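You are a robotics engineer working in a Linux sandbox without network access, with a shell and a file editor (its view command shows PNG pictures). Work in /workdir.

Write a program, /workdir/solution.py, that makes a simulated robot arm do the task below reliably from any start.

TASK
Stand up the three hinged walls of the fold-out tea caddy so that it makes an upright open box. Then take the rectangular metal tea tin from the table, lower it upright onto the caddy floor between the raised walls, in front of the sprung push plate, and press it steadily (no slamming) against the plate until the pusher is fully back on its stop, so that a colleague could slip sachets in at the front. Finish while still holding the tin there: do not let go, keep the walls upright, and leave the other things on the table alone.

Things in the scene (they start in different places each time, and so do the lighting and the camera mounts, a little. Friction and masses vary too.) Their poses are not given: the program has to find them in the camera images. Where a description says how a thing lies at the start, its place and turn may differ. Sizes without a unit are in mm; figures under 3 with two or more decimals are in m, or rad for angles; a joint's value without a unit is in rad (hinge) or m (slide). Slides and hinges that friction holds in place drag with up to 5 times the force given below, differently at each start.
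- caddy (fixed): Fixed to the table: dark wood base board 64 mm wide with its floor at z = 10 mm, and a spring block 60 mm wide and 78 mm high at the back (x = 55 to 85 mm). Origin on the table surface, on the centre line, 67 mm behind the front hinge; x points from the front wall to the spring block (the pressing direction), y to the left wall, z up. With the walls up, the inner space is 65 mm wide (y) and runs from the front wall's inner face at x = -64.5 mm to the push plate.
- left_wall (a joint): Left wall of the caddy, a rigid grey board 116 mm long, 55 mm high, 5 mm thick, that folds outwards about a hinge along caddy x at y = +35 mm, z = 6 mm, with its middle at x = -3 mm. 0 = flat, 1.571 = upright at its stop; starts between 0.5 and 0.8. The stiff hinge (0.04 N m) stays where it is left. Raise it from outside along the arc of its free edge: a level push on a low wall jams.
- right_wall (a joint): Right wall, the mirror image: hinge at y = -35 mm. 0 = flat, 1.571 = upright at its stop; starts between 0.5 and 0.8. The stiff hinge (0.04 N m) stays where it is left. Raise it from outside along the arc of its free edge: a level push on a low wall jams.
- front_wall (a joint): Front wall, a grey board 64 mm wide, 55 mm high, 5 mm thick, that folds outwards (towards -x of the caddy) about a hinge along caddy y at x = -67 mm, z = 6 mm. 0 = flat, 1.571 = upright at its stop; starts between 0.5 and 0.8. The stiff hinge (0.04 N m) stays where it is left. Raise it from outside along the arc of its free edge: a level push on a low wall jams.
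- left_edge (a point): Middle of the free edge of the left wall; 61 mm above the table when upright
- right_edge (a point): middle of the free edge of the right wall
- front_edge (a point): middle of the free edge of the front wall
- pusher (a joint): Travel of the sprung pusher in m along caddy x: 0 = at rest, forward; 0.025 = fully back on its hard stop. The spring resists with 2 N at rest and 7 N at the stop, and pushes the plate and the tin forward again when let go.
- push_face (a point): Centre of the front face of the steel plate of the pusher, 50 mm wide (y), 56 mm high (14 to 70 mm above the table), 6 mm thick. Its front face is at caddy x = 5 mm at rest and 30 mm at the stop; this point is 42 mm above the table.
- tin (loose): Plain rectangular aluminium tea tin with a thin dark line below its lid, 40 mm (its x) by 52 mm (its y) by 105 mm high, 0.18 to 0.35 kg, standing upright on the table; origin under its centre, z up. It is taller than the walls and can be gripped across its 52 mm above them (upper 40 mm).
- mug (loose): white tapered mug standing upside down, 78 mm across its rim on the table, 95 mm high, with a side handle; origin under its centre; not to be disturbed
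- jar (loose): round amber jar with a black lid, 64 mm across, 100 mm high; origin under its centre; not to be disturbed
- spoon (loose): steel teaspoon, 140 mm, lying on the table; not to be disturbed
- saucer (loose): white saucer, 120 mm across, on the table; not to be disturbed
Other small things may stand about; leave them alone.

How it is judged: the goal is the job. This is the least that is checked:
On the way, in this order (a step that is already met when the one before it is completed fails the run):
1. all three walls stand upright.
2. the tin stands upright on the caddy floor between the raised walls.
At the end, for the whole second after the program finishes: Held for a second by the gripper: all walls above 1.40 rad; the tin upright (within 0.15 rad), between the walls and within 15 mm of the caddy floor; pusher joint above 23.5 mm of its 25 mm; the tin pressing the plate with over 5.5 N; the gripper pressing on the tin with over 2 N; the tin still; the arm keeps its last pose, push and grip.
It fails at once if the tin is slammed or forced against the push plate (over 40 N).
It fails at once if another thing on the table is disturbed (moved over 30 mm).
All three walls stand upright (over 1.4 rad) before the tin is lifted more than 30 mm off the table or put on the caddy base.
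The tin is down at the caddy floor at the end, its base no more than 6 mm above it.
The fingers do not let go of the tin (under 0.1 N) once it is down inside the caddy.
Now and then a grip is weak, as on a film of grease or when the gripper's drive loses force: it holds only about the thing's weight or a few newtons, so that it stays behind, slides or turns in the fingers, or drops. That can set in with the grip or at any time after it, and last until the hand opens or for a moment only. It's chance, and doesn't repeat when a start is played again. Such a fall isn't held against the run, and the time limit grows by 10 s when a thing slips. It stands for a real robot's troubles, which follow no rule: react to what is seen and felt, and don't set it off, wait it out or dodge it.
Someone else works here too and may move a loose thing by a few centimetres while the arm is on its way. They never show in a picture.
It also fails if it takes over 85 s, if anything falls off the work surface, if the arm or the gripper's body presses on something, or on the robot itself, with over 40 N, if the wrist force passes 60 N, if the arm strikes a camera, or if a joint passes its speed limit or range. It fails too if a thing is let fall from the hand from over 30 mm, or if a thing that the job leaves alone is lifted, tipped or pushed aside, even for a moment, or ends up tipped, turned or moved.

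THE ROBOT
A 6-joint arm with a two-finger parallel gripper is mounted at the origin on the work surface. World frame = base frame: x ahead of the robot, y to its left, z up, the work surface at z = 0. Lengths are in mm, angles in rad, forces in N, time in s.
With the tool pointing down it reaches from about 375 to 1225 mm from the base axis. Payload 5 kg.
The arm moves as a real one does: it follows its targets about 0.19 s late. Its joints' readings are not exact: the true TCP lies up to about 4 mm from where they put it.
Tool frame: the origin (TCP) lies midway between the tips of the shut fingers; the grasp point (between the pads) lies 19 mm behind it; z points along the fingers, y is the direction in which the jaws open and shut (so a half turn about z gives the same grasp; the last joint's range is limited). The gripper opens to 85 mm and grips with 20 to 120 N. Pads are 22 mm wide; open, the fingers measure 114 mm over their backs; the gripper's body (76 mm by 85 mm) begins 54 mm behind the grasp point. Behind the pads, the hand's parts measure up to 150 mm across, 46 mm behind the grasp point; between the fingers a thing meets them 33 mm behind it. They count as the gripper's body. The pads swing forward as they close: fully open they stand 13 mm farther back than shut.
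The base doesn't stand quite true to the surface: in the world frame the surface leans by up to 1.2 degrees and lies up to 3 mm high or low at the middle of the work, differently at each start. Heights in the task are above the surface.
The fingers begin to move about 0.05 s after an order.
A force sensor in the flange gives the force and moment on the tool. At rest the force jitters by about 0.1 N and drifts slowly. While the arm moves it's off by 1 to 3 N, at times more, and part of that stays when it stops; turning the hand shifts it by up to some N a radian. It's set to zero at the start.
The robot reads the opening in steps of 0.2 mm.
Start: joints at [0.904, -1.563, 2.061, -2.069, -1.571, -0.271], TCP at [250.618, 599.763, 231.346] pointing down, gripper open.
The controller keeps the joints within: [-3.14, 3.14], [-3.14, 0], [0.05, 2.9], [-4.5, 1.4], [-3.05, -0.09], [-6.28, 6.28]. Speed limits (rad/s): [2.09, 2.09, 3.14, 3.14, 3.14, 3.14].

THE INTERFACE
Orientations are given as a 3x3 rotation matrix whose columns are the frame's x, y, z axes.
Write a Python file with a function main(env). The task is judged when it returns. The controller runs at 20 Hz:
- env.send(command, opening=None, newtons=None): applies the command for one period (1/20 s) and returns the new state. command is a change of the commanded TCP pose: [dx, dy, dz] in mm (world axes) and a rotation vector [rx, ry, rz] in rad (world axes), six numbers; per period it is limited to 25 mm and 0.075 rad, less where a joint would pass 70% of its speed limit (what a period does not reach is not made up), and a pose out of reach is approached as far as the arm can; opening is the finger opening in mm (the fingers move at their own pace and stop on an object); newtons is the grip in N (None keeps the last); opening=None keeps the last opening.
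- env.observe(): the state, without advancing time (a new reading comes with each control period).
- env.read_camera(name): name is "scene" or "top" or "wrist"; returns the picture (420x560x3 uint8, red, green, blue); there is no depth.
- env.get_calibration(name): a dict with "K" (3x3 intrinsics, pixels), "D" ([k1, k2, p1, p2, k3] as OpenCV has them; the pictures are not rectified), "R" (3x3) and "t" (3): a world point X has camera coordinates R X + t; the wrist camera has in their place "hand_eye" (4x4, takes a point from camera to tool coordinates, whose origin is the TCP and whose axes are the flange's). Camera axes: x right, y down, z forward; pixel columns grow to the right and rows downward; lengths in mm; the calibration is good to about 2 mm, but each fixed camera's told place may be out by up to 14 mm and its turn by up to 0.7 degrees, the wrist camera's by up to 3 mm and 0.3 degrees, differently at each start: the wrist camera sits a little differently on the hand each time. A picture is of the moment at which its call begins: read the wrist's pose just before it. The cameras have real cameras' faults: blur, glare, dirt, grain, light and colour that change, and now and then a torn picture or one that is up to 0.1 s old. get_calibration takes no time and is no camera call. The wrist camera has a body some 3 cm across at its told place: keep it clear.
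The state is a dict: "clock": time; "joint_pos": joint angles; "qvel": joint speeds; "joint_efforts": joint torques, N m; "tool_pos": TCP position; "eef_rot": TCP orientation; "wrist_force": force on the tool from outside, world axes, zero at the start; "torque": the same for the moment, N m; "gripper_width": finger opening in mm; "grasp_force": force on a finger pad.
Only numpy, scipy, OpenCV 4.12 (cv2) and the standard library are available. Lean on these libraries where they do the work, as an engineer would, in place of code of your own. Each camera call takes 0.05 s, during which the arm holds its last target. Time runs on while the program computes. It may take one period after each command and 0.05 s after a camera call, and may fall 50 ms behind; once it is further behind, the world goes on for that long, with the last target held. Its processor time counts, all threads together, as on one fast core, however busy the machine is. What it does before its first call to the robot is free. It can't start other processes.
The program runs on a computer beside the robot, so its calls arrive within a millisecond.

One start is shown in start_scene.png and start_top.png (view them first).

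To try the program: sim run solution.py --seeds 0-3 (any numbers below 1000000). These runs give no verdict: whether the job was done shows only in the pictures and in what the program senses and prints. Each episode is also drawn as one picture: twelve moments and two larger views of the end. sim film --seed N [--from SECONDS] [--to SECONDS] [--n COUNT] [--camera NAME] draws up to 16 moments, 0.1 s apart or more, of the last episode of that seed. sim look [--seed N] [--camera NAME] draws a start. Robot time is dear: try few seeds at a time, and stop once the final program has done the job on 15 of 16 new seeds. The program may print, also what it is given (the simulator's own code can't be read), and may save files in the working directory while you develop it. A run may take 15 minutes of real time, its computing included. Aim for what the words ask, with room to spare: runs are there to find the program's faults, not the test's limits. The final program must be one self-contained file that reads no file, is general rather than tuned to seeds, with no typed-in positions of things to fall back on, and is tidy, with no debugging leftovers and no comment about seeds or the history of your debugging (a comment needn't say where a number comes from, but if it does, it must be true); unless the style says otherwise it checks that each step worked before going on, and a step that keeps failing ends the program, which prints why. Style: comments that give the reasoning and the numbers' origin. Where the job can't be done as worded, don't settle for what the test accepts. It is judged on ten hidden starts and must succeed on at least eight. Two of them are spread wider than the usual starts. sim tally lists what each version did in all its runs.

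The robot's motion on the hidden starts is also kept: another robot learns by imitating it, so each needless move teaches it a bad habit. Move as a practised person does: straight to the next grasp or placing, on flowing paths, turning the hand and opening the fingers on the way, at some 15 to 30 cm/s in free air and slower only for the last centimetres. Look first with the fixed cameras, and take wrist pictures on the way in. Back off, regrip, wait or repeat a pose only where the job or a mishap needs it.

View /workdir/start_scene.png

View /workdir/start_top.png

```bash
cd /workdir; ls -la; sim --help; nproc; python3 -c "import cv2,scipy,numpy;print(cv2.__version__,scipy.__version__,numpy.__version__)"
```

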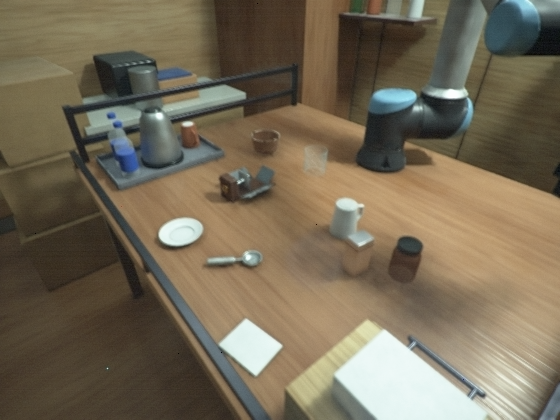

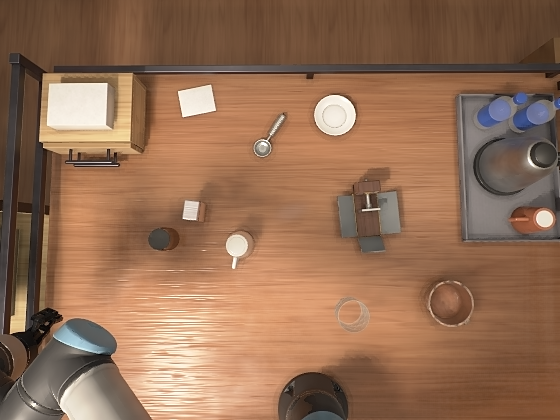

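```text
total 584
drwxr-xr-x  3 agent agent   4096 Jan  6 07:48 .
drwxr-xr-x 23 root  root    4096 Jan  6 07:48 ..
drwxr-xr-x  2 agent agent   4096 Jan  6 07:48 pics
-rw-r--r--  1 agent agent 329360 Jan  1  1970 start_scene.png
-rw-r--r--  1 agent agent 253753 Jan  1  1970 start_top.png
usage: sim [-h] {run,look,film,tally} ...

positional arguments:
  {run,look,film,tally}

options:
  -h, --help            show this help message and exit
4
4.12.0 1.16.1 2.3.5
```

```bash
cd /workdir; for c in run look film tally; do sim $c --help; done; ls pics
cat > probe.py <<'E'
import numpy as np, cv2, pickle
def main(env):
    np.set_printoptions(precision=4,suppress=True)
    s=env.observe(); print(s)
    for n in ['scene','top','wrist']:
        print(n, env.get_calibration(n))
E
sim run probe.py --seeds 0; ls pics
```

```text
usage: sim run [-h] [--seeds SEEDS] [--film] program

positional arguments:
  program

options:
  -h, --help     show this help message and exit
  --seeds SEEDS
  --film
usage: sim look [-h] [--seed SEED] [--camera CAMERA]

options:
  -h, --help       show this help message and exit
  --seed SEED
  --camera CAMERA
usage: sim film [-h] [--seed SEED] [--from START] [--to STOP] [--n N]
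                [--camera CAMERA]

options:
  -h, --help       show this help message and exit
  --seed SEED
  --from START
  --to STOP
  --n N
  --camera CAMERA
usage: sim tally [-h] [program]

positional arguments:
  program

options:
  -h, --help  show this help message and exit
seed 0: ran (1.3 s)
  peaks (forces smoothed over 0.04 s; joint_speed as a share of its limit): {'wrist_N': 0.03, 'joint_speed': 0.0}
  printed:
    {'clock': 0.0, 'joint_pos': array([ 0.904 , -1.5633,  2.0612, -2.0688, -1.5708, -0.2711]), 'qvel': array([ 0.0017, -0.0009, -0.0041, -0.0013, -0.003 , -0.0002]), 'joint_efforts': array([ -0.0275, -42.5113, -41.3356,  -4.1036,  -0.0122,   0.0034]), 'tool_pos': array([250.6152, 599.7386, 231.3278]), 'eef_rot': array([[ 0.3855,  0.9227,  0.    ],
           [ 0.9227, -0.3855,  0.0001],
           [ 0.0001,  0.    , -1.    ]]), 'wrist_force': array([0., 0., 0.]), 'torque': array([-0.0001, -0.0011,  0.0007]), 'grasp_force': 0.0, 'gripper_width': 85.34499999999998}
    scene {'K': array([[333.13  ,   0.    , 273.6725],
           [  0.    , 332.7975, 208.4938],
           [  0.    ,   0.    ,   1.    ]]), 'D': array([0., 0., 0., 0., 0.]), 'R': array([[-0.7797,  0.6258,  0.0217],
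           [ 0.3633,  0.4804, -0.7983],
           [-0.5099, -0.6145, -0.6019]]), 't': array([ 391.7087, -203.5517, 1320.5707])}
    top {'K': array([[429.1875,   0.    , 276.805 ],
           [  0.    , 429.1875, 189.9875],
           [  0.    ,   0.    ,   1.    ]]), 'D': array([-0.,  0.,  0.,  0.,  0.]), 'R': array([[-0.013 , -0.9999, -0.0097],
           [-0.9956,  0.0139, -0.0923],
           [ 0.0924,  0.0084, -0.9957]]), 't': array([  77.487 ,  595.8315, 1148.8553])}
    wrist {'K': array([[303.8438,   0.    , 279.5   ],
           [  0.    , 306.2675, 209.5   ],
           [  0.    ,   0.    ,   1.    ]]), 'D': array([-0.1956,  0.02  ,  0.    ,  0.    ,  0.    ]), 'hand_eye': array([[  -0.0007,   -0.966 ,   -0.2585,   64.137 ],
           [   1.    ,   -0.0008,    0.0005,   -6.8446],
           [  -0.0007,   -0.2585,    0.966 , -141.8564],
           [   0.    ,    0.    ,    0.    ,    1.    ]])}
1 run
```

```bash
cd /workdir; mkdir -p data; cat > probe.py <<'E'
import numpy as np, cv2, pickle, glob
def main(env):
    d={'state':env.observe()}
    for n in ['scene','top','wrist']:
        d[n]=[env.read_camera(n) for _ in range(3)]; d[n+'_cal']=env.get_calibration(n)
    import zlib
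    k=zlib.crc32(d['top_cal']['t'].tobytes())
    pickle.dump(d,open(f'/workdir/data/start_{k}.pkl','wb'))
    print(k)
E
sim run probe.py --seeds 0-11; ls data pics; sim look --seed 1
```

```text
seed 0: ran (1.75 s)
  peaks (forces smoothed over 0.04 s; joint_speed as a share of its limit): {'wrist_N': 0.03, 'joint_speed': 0.0}
  printed:
    1167986001
seed 1: ran (1.75 s)
  peaks (forces smoothed over 0.04 s; joint_speed as a share of its limit): {'wrist_N': 0.02, 'joint_speed': 0.0}
  printed:
    292654729
seed 2: ran (1.75 s)
  peaks (forces smoothed over 0.04 s; joint_speed as a share of its limit): {'wrist_N': 0.03, 'joint_speed': 0.0}
  printed:
    3539640286
seed 3: ran (1.75 s)
  peaks (forces smoothed over 0.04 s; joint_speed as a share of its limit): {'wrist_N': 0.03, 'joint_speed': 0.0}
  printed:
    3450707701
seed 4: ran (1.75 s)
  peaks (forces smoothed over 0.04 s; joint_speed as a share of its limit): {'wrist_N': 0.03, 'joint_speed': 0.0}
  printed:
    65256515
seed 5: ran (1.75 s)
  peaks (forces smoothed over 0.04 s; joint_speed as a share of its limit): {'wrist_N': 0.02, 'joint_speed': 0.0}
  printed:
    1302475308
seed 6: ran (1.75 s)
  peaks (forces smoothed over 0.04 s; joint_speed as a share of its limit): {'wrist_N': 0.03, 'joint_speed': 0.0}
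  printed:
    2795262839
seed 7: ran (1.75 s)
  peaks (forces smoothed over 0.04 s; joint_speed as a share of its limit): {'wrist_N': 0.03, 'joint_speed': 0.0}
  printed:
    3587606570
seed 8: ran (1.75 s)
  peaks (forces smoothed over 0.04 s; joint_speed as a share of its limit): {'wrist_N': 0.04, 'joint_speed': 0.0}
  printed:
    133153229
seed 9: ran (1.75 s)
  peaks (forces smoothed over 0.04 s; joint_speed as a share of its limit): {'wrist_N': 0.03, 'joint_speed': 0.0}
  printed:
    2131002023
seed 10: ran (1.75 s)
  peaks (forces smoothed over 0.04 s; joint_speed as a share of its limit): {'wrist_N': 0.02, 'joint_speed': 0.0}
  printed:
    1543226885
seed 11: ran (1.75 s)
  peaks (forces smoothed over 0.04 s; joint_speed as a share of its limit): {'wrist_N': 0.03, 'joint_speed': 0.0}
  printed:
    2727393046
12 run
data:
start_1167986001.pkl
start_1302475308.pkl
start_133153229.pkl
start_1543226885.pkl
start_2131002023.pkl
start_2727393046.pkl
start_2795262839.pkl
start_292654729.pkl
start_3450707701.pkl
start_3539640286.pkl
start_3587606570.pkl
start_65256515.pkl

pics:
picture: /workdir/pics/look_1.png
```

```bash
cd /workdir; i=0; for k in 1167986001 292654729 3539640286 3450707701 65256515 1302475308 2795262839 3587606570 133153229 2131002023 1543226885 2727393046; do mv data/start_$k.pkl data/s$i.pkl; i=$((i+1)); done
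cat > mont.py <<'E'
import pickle,cv2,numpy as np
for n in ['top','scene','wrist']:
    ims=[pickle.load(open(f'data/s{i}.pkl','rb'))[n][0][...,::-1] for i in range(12)]
    cv2.imwrite(f'pics/m_{n}.png',np.vstack([np.hstack(ims[r*3:r*3+3]) for r in range(4)]))
E
python3 mont.py
```

View /workdir/pics/m_top.png

View /workdir/pics/m_scene.png

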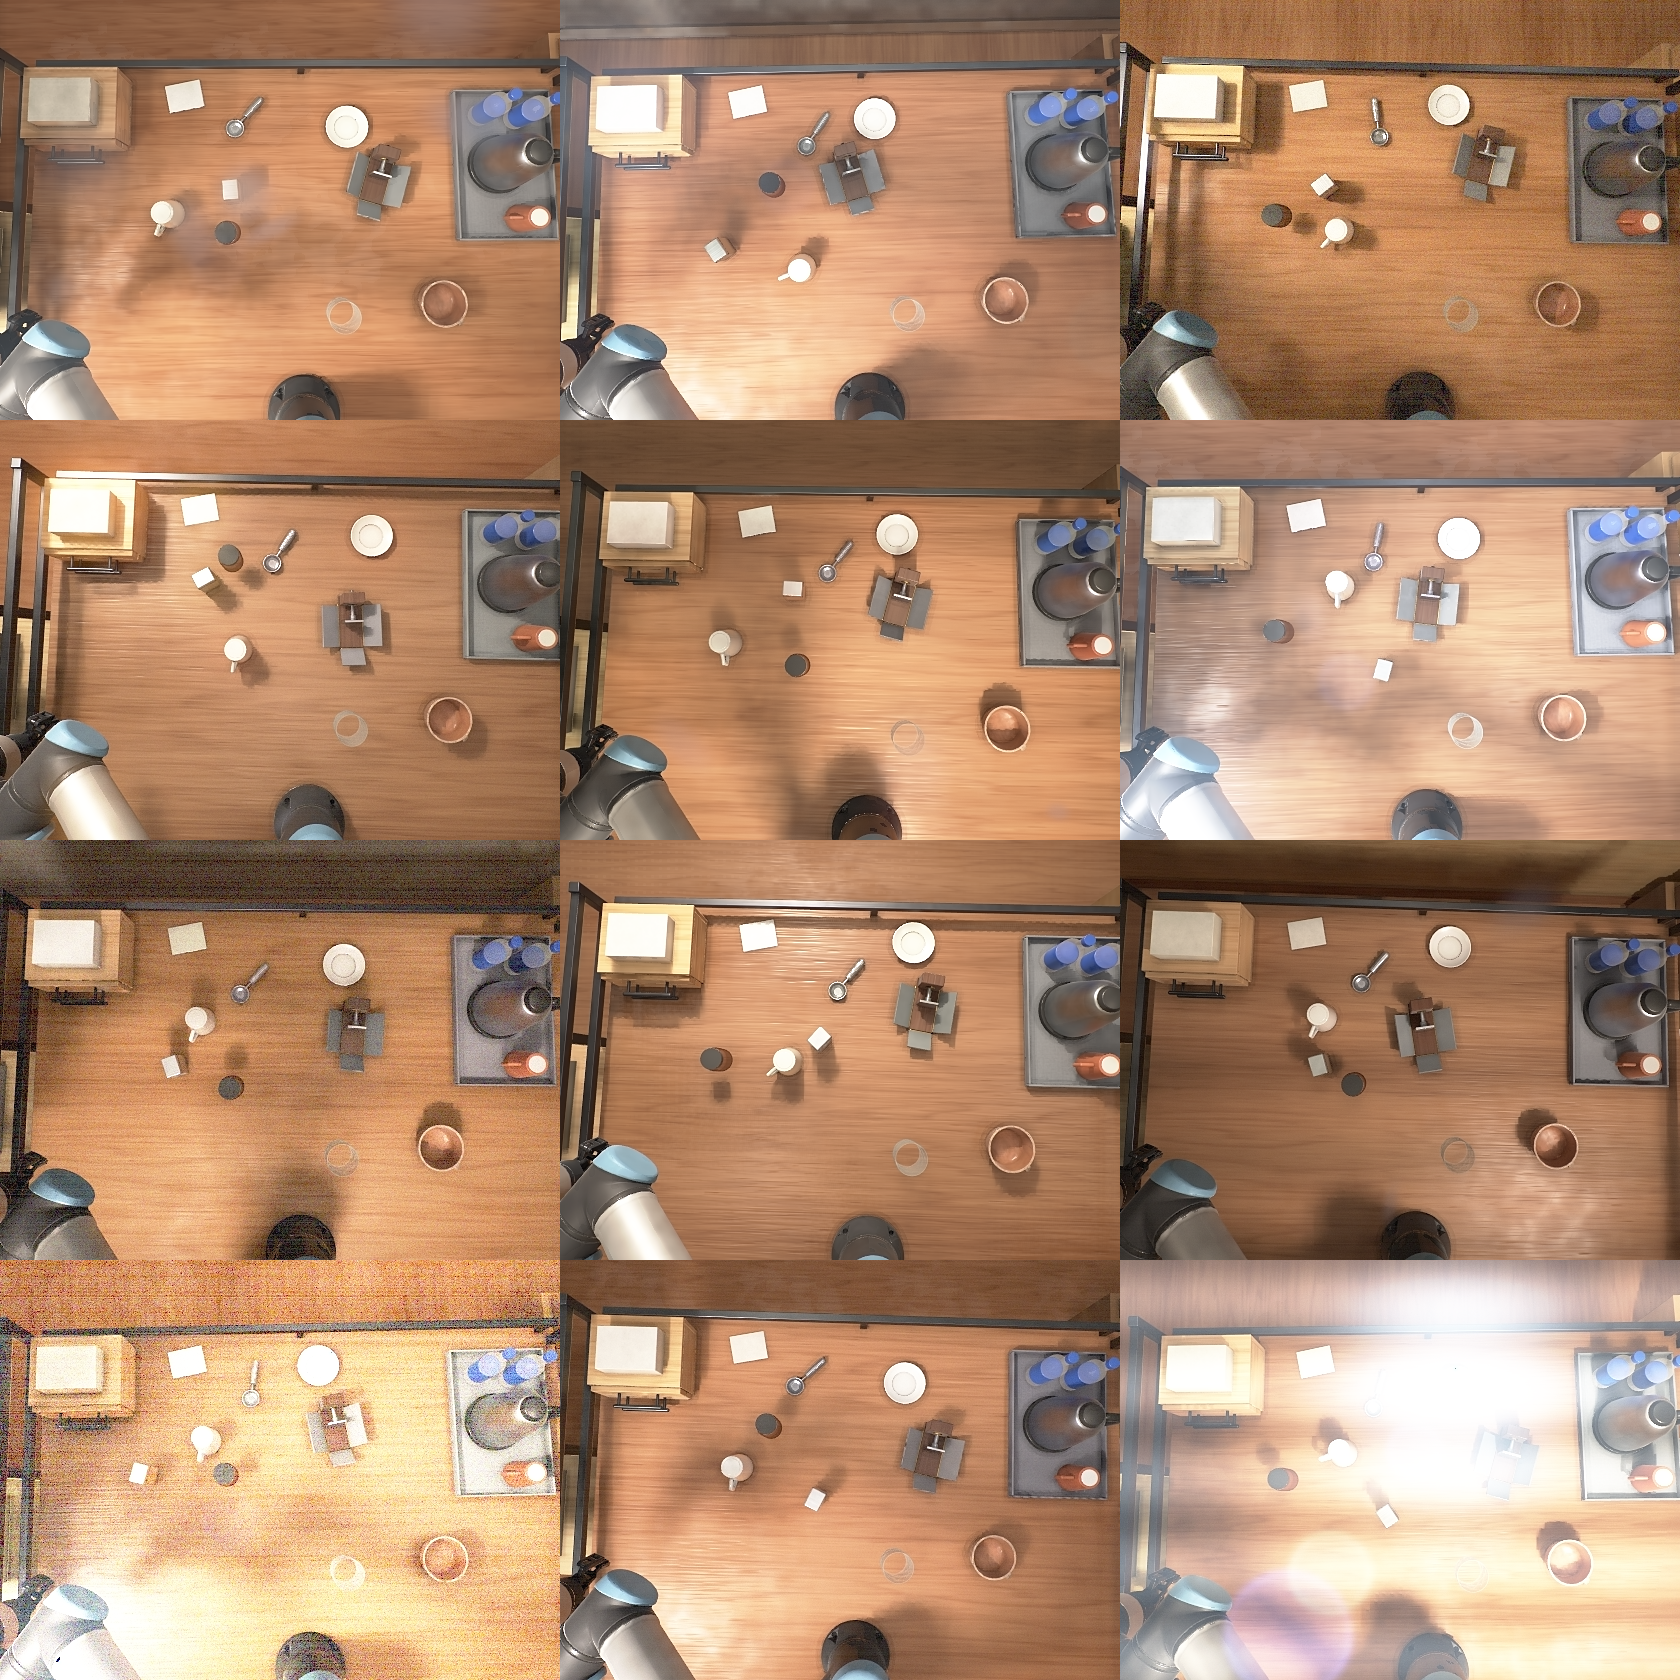

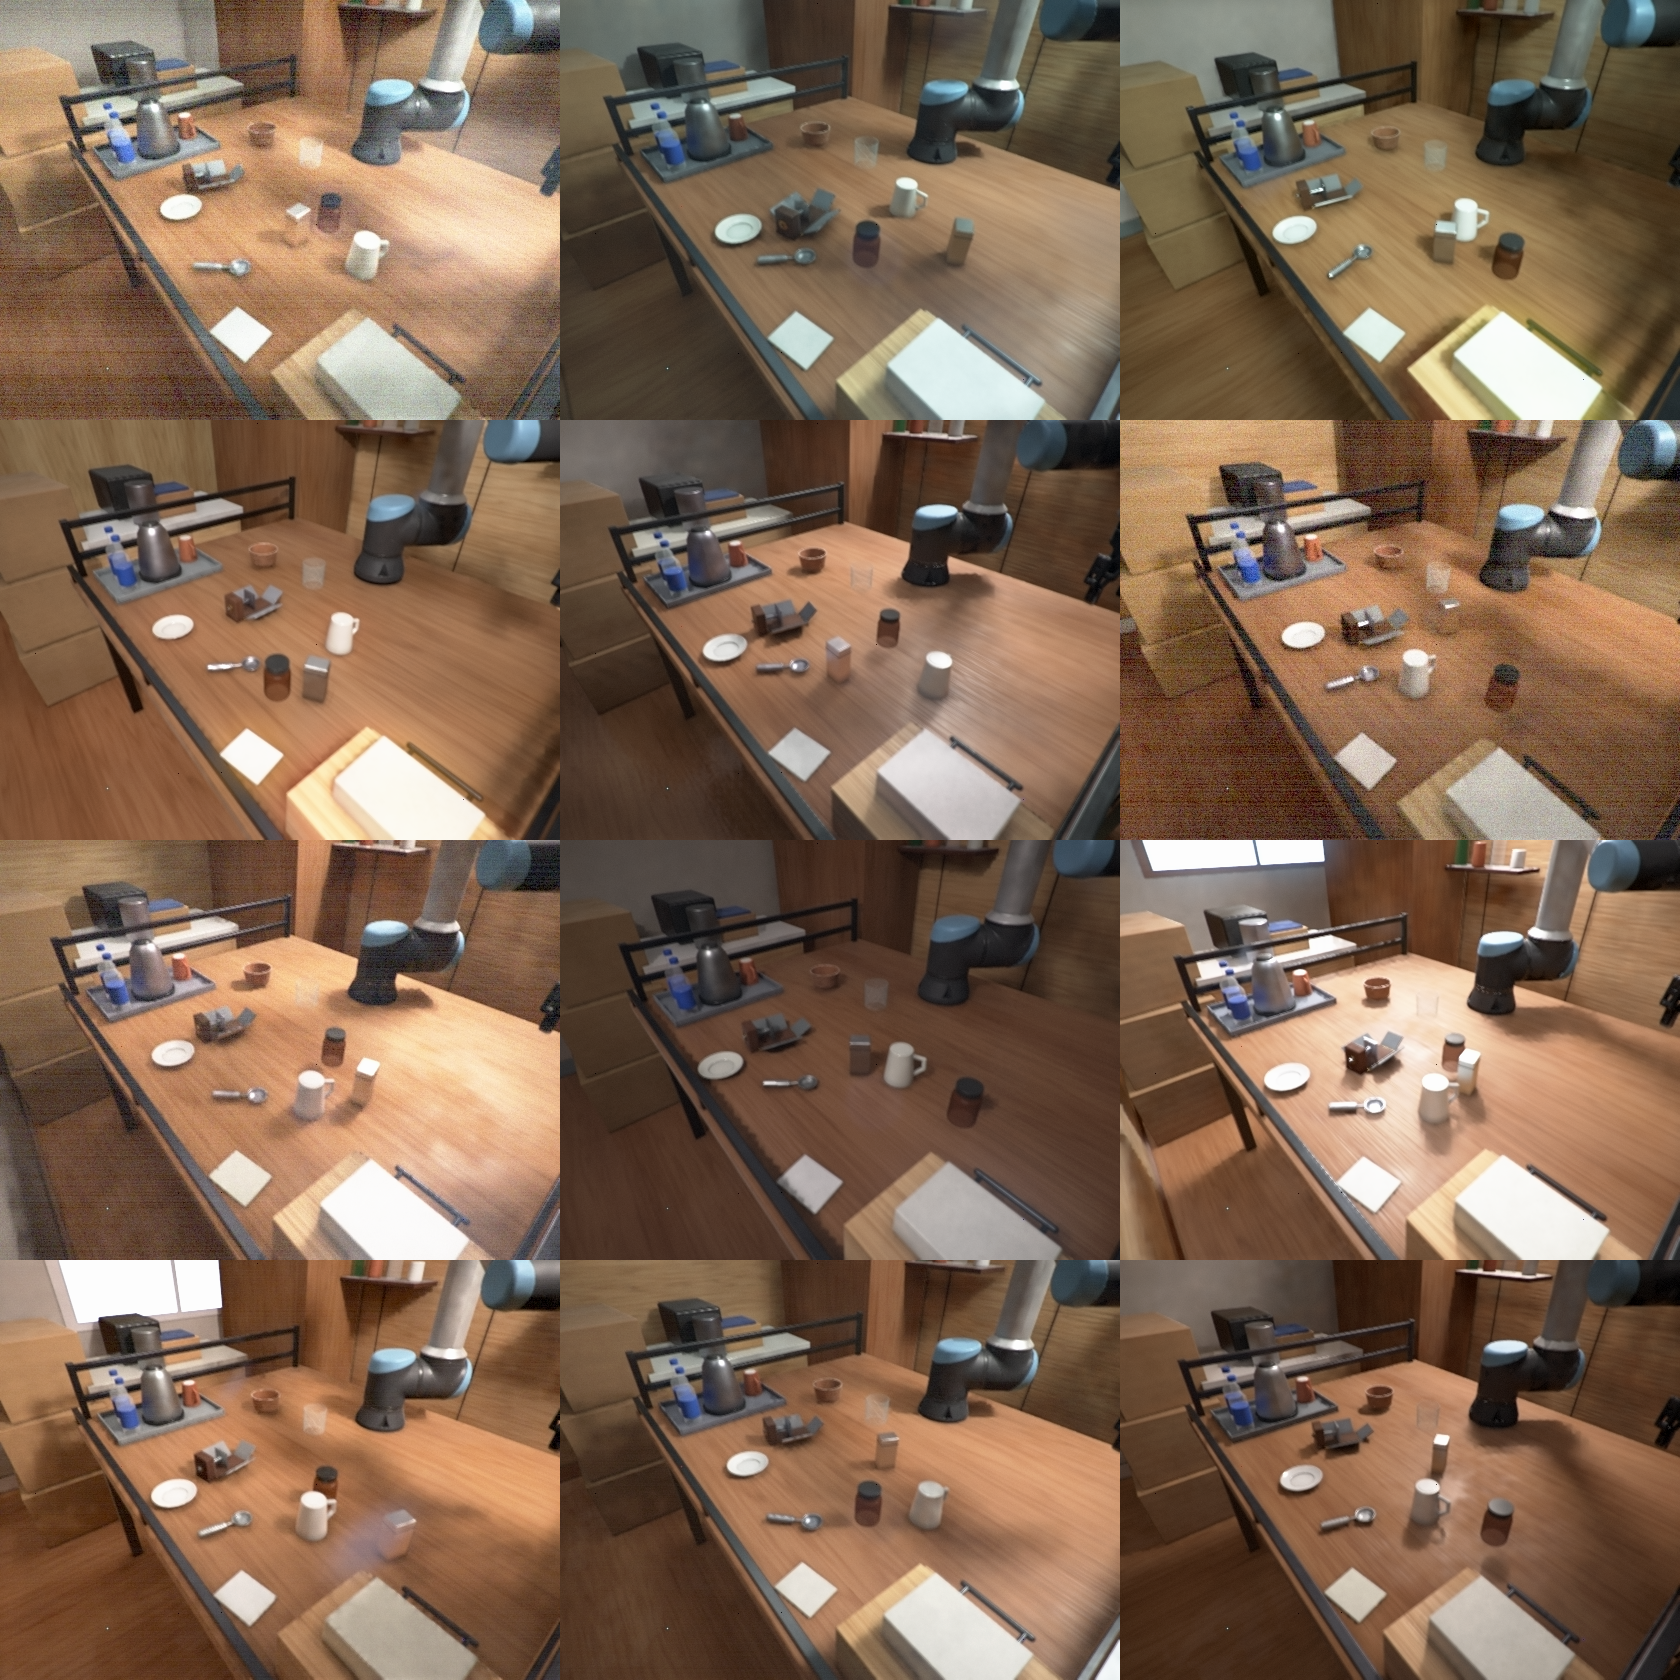

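```bash
cd /workdir; cat > probe2.py <<'E'
import numpy as np, cv2, pickle, zlib
from scipy.spatial.transform import Rotation as Ro
def main(env):
    s=env.observe(); d={'frames':[],'log':[]}
    for n in ['scene','top','wrist']: d[n+'_cal']=env.get_calibration(n)
    for n in ['scene','top']: d[n]=[env.read_camera(n) for _ in range(2)]
    p=s['tool_pos'].copy(); R=Ro.from_matrix(s['eef_rot'])
    def go(p1,yaw,T,op,every=5):
        nonlocal p,R
        p0=p.copy(); R0=R; R1=Ro.from_euler('z',yaw)*Ro.from_matrix(np.diag([1,-1,-1.]))
        rv=(R1*R0.inv()).as_rotvec(); t0=env.observe()['clock']; i=0
        while True:
            u=min(1,(env.observe()['clock']-t0+.05)/T); w=u*u*(3-2*u)
            q=p0+w*(np.array(p1)-p0); Q=Ro.from_rotvec(rv*w)*R0
            dp=q-p; dp*=min(1,24/max(np.linalg.norm(dp),1e-9))
            s=env.send(np.r_[dp,(Q*R.inv()).as_rotvec()],op); p=p+dp;R=Q; i+=1
            d['log'].append((s,p.copy()))
            if i%every==0: d['frames'].append((s,env.read_camera('wrist')))
            if u>=1 and np.linalg.norm(p-q)<.01: break
    go([600,-130,190],0,4.5,0)
    go([600,-130,190],0,1,0)
    go([600,230,190],0,2.2,75)
    go([600,230,190],0,.7,75)
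    k=zlib.crc32(d['top_cal']['t'].tobytes())
    pickle.dump(d,open(f'/workdir/data/fly_{k}.pkl','wb'))
E
sim run probe2.py --seeds 0,1,5,9,11 ; ls data pics
cat > ids.py <<'E'
K=[1167986001,292654729,3539640286,3450707701,65256515,1302475308,2795262839,3587606570,133153229,2131002023,1543226885,2727393046]
E
python3 - <<'E'
import pickle,cv2,numpy as np,os
from ids import K
rows=[]
for i in [0,1,5,9,11]:
    os.rename(f'data/fly_{K[i]}.pkl',f'data/fly{i}.pkl')
    d=pickle.load(open(f'data/fly{i}.pkl','rb'));f=d['frames'];print(len(f))
    rows.append(np.hstack([f[j][1][...,::-1] for j in (7,11,17,-1)]))
cv2.imwrite('pics/m.png',np.vstack(rows))
for s,p in d['log'][::5]: print(round(s['clock'],2),(s['tool_pos']-p).round(1),s['wrist_force'].round(1),round(s['gripper_width'],1),round(s['grasp_force'],1))
E
```

View /workdir/pics/m.png

```text
seed 0: ran (10.0 s)
  peaks (forces smoothed over 0.04 s; joint_speed as a share of its limit): {'wrist_N': 1.33, 'joint_speed': 0.29}
seed 1: ran (10.0 s)
  peaks (forces smoothed over 0.04 s; joint_speed as a share of its limit): {'wrist_N': 1.33, 'joint_speed': 0.29}
seed 5: ran (10.0 s)
  peaks (forces smoothed over 0.04 s; joint_speed as a share of its limit): {'wrist_N': 1.33, 'joint_speed': 0.29}
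seed 9: ran (10.0 s)
  peaks (forces smoothed over 0.04 s; joint_speed as a share of its limit): {'wrist_N': 1.33, 'joint_speed': 0.29}
seed 11: ran (10.0 s)
  peaks (forces smoothed over 0.04 s; joint_speed as a share of its limit): {'wrist_N': 1.33, 'joint_speed': 0.29}
seed 0 drawn, picture: /workdir/pics/film_18_0.png
seed 1 drawn, picture: /workdir/pics/film_18_1.png
seed 5 drawn, picture: /workdir/pics/film_18_5.png
seed 9 drawn, picture: /workdir/pics/film_18_9.png
seed 11 drawn, picture: /workdir/pics/film_18_11.png
5 run
data:
fly_1167986001.pkl
fly_1302475308.pkl
fly_2131002023.pkl
fly_2727393046.pkl
fly_292654729.pkl
s0.pkl
s1.pkl
s10.pkl
s11.pkl
s2.pkl
s3.pkl
s4.pkl
s5.pkl
s6.pkl
s7.pkl
s8.pkl
s9.pkl

pics:
film_18_0.png
film_18_1.png
film_18_11.png
film_18_5.png
film_18_9.png
look_1.png
m_scene.png
m_top.png
m_wrist.png
27
27
27
27
27
0.25 [-0.1  0.2 -0. ] [ 0.2 -0.   0.1] 85.3 0.0
0.55 [-4.2  8.8  0.5] [-0.2 -0.1 -0.1] 43.9 0.0
0.85 [-9.  18.8  1.1] [ 0.2 -0.3  1.3] 0.2 0.0
1.15 [-12.9  27.3   1.6] [-0.5 -0.1 -0.4] 0.0 0.0
1.45 [-16.1  34.3   2. ] [-0.4 -1.2 -0.3] 0.0 0.0
1.75 [-18.4  39.6   2.3] [-0.4  0.9  0.9] 0.0 0.0
2.05 [-19.2  41.6   2.5] [-1.2  0.1 -0. ] 0.0 0.0
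2.35 [-19.7  43.    2.5] [ 0.4 -0.2 -0.4] 0.0 0.0
2.65 [-19.9  43.6   2.5] [0.  0.1 0.3] 0.0 0.0
2.95 [-19.8  43.3   2.4] [-1.3  0.3  1.4] 0.0 0.0
3.25 [-19.3  42.2   2.4] [-0.8 -0.1 -0.3] 0.0 0.0
3.55 [-17.3  37.5   2.2] [-2.5  0.6  1.8] 0.0 0.0
3.85 [-14.4  31.3   1.9] [-0.8  1.4  0.2] 0.0 0.0
4.15 [-10.9  23.4   1.4] [-2.5  0.3 -0.2] 0.0 0.0
4.45 [-6.5 13.9  0.9] [-1.8  1.9  0.7] 0.0 0.0
4.75 [-1.5  3.1  0.2] [-1.4  2.4 -0.2] 0.0 0.0
5.0 [-0.1  0.2 -0. ] [-2.   1.9  0.3] 0.0 0.0
5.3 [ 0. -0. -0.] [-2.1  2.4  0.2] 0.0 0.0
5.6 [-0.  -0.  -0.1] [-2.2  2.1  0.2] 0.0 0.0
5.9 [ 0.  -4.4 -0. ] [-1.8  1.4  0.6] 13.4 0.0
6.2 [  0.1 -23.4  -0. ] [-2.4  0.9  0.6] 58.1 0.0
6.5 [  0.3 -38.   -0. ] [-3.5  1.2 -0.4] 75.0 0.0
6.8 [  0.5 -45.7  -0. ] [-1.8  0.9 -1.4] 75.0 0.0
7.1 [  0.6 -46.4  -0. ] [-3.   0.3  0.6] 75.0 0.0
7.4 [  0.5 -40.    0. ] [-2.3  1.5 -0.4] 75.0 0.0
7.7 [  0.3 -26.6  -0. ] [-2.2  1.7  1.3] 75.0 0.0
8.0 [ 0.1 -6.6 -0. ] [-2.4  1.6  0.9] 75.0 0.0
8.3 [-0.  -0.3 -0. ] [-1.6  0.4  0.6] 75.0 0.0
8.6 [-0.  -0.1 -0. ] [-1.7  0.4  0.2] 75.0 0.0
```

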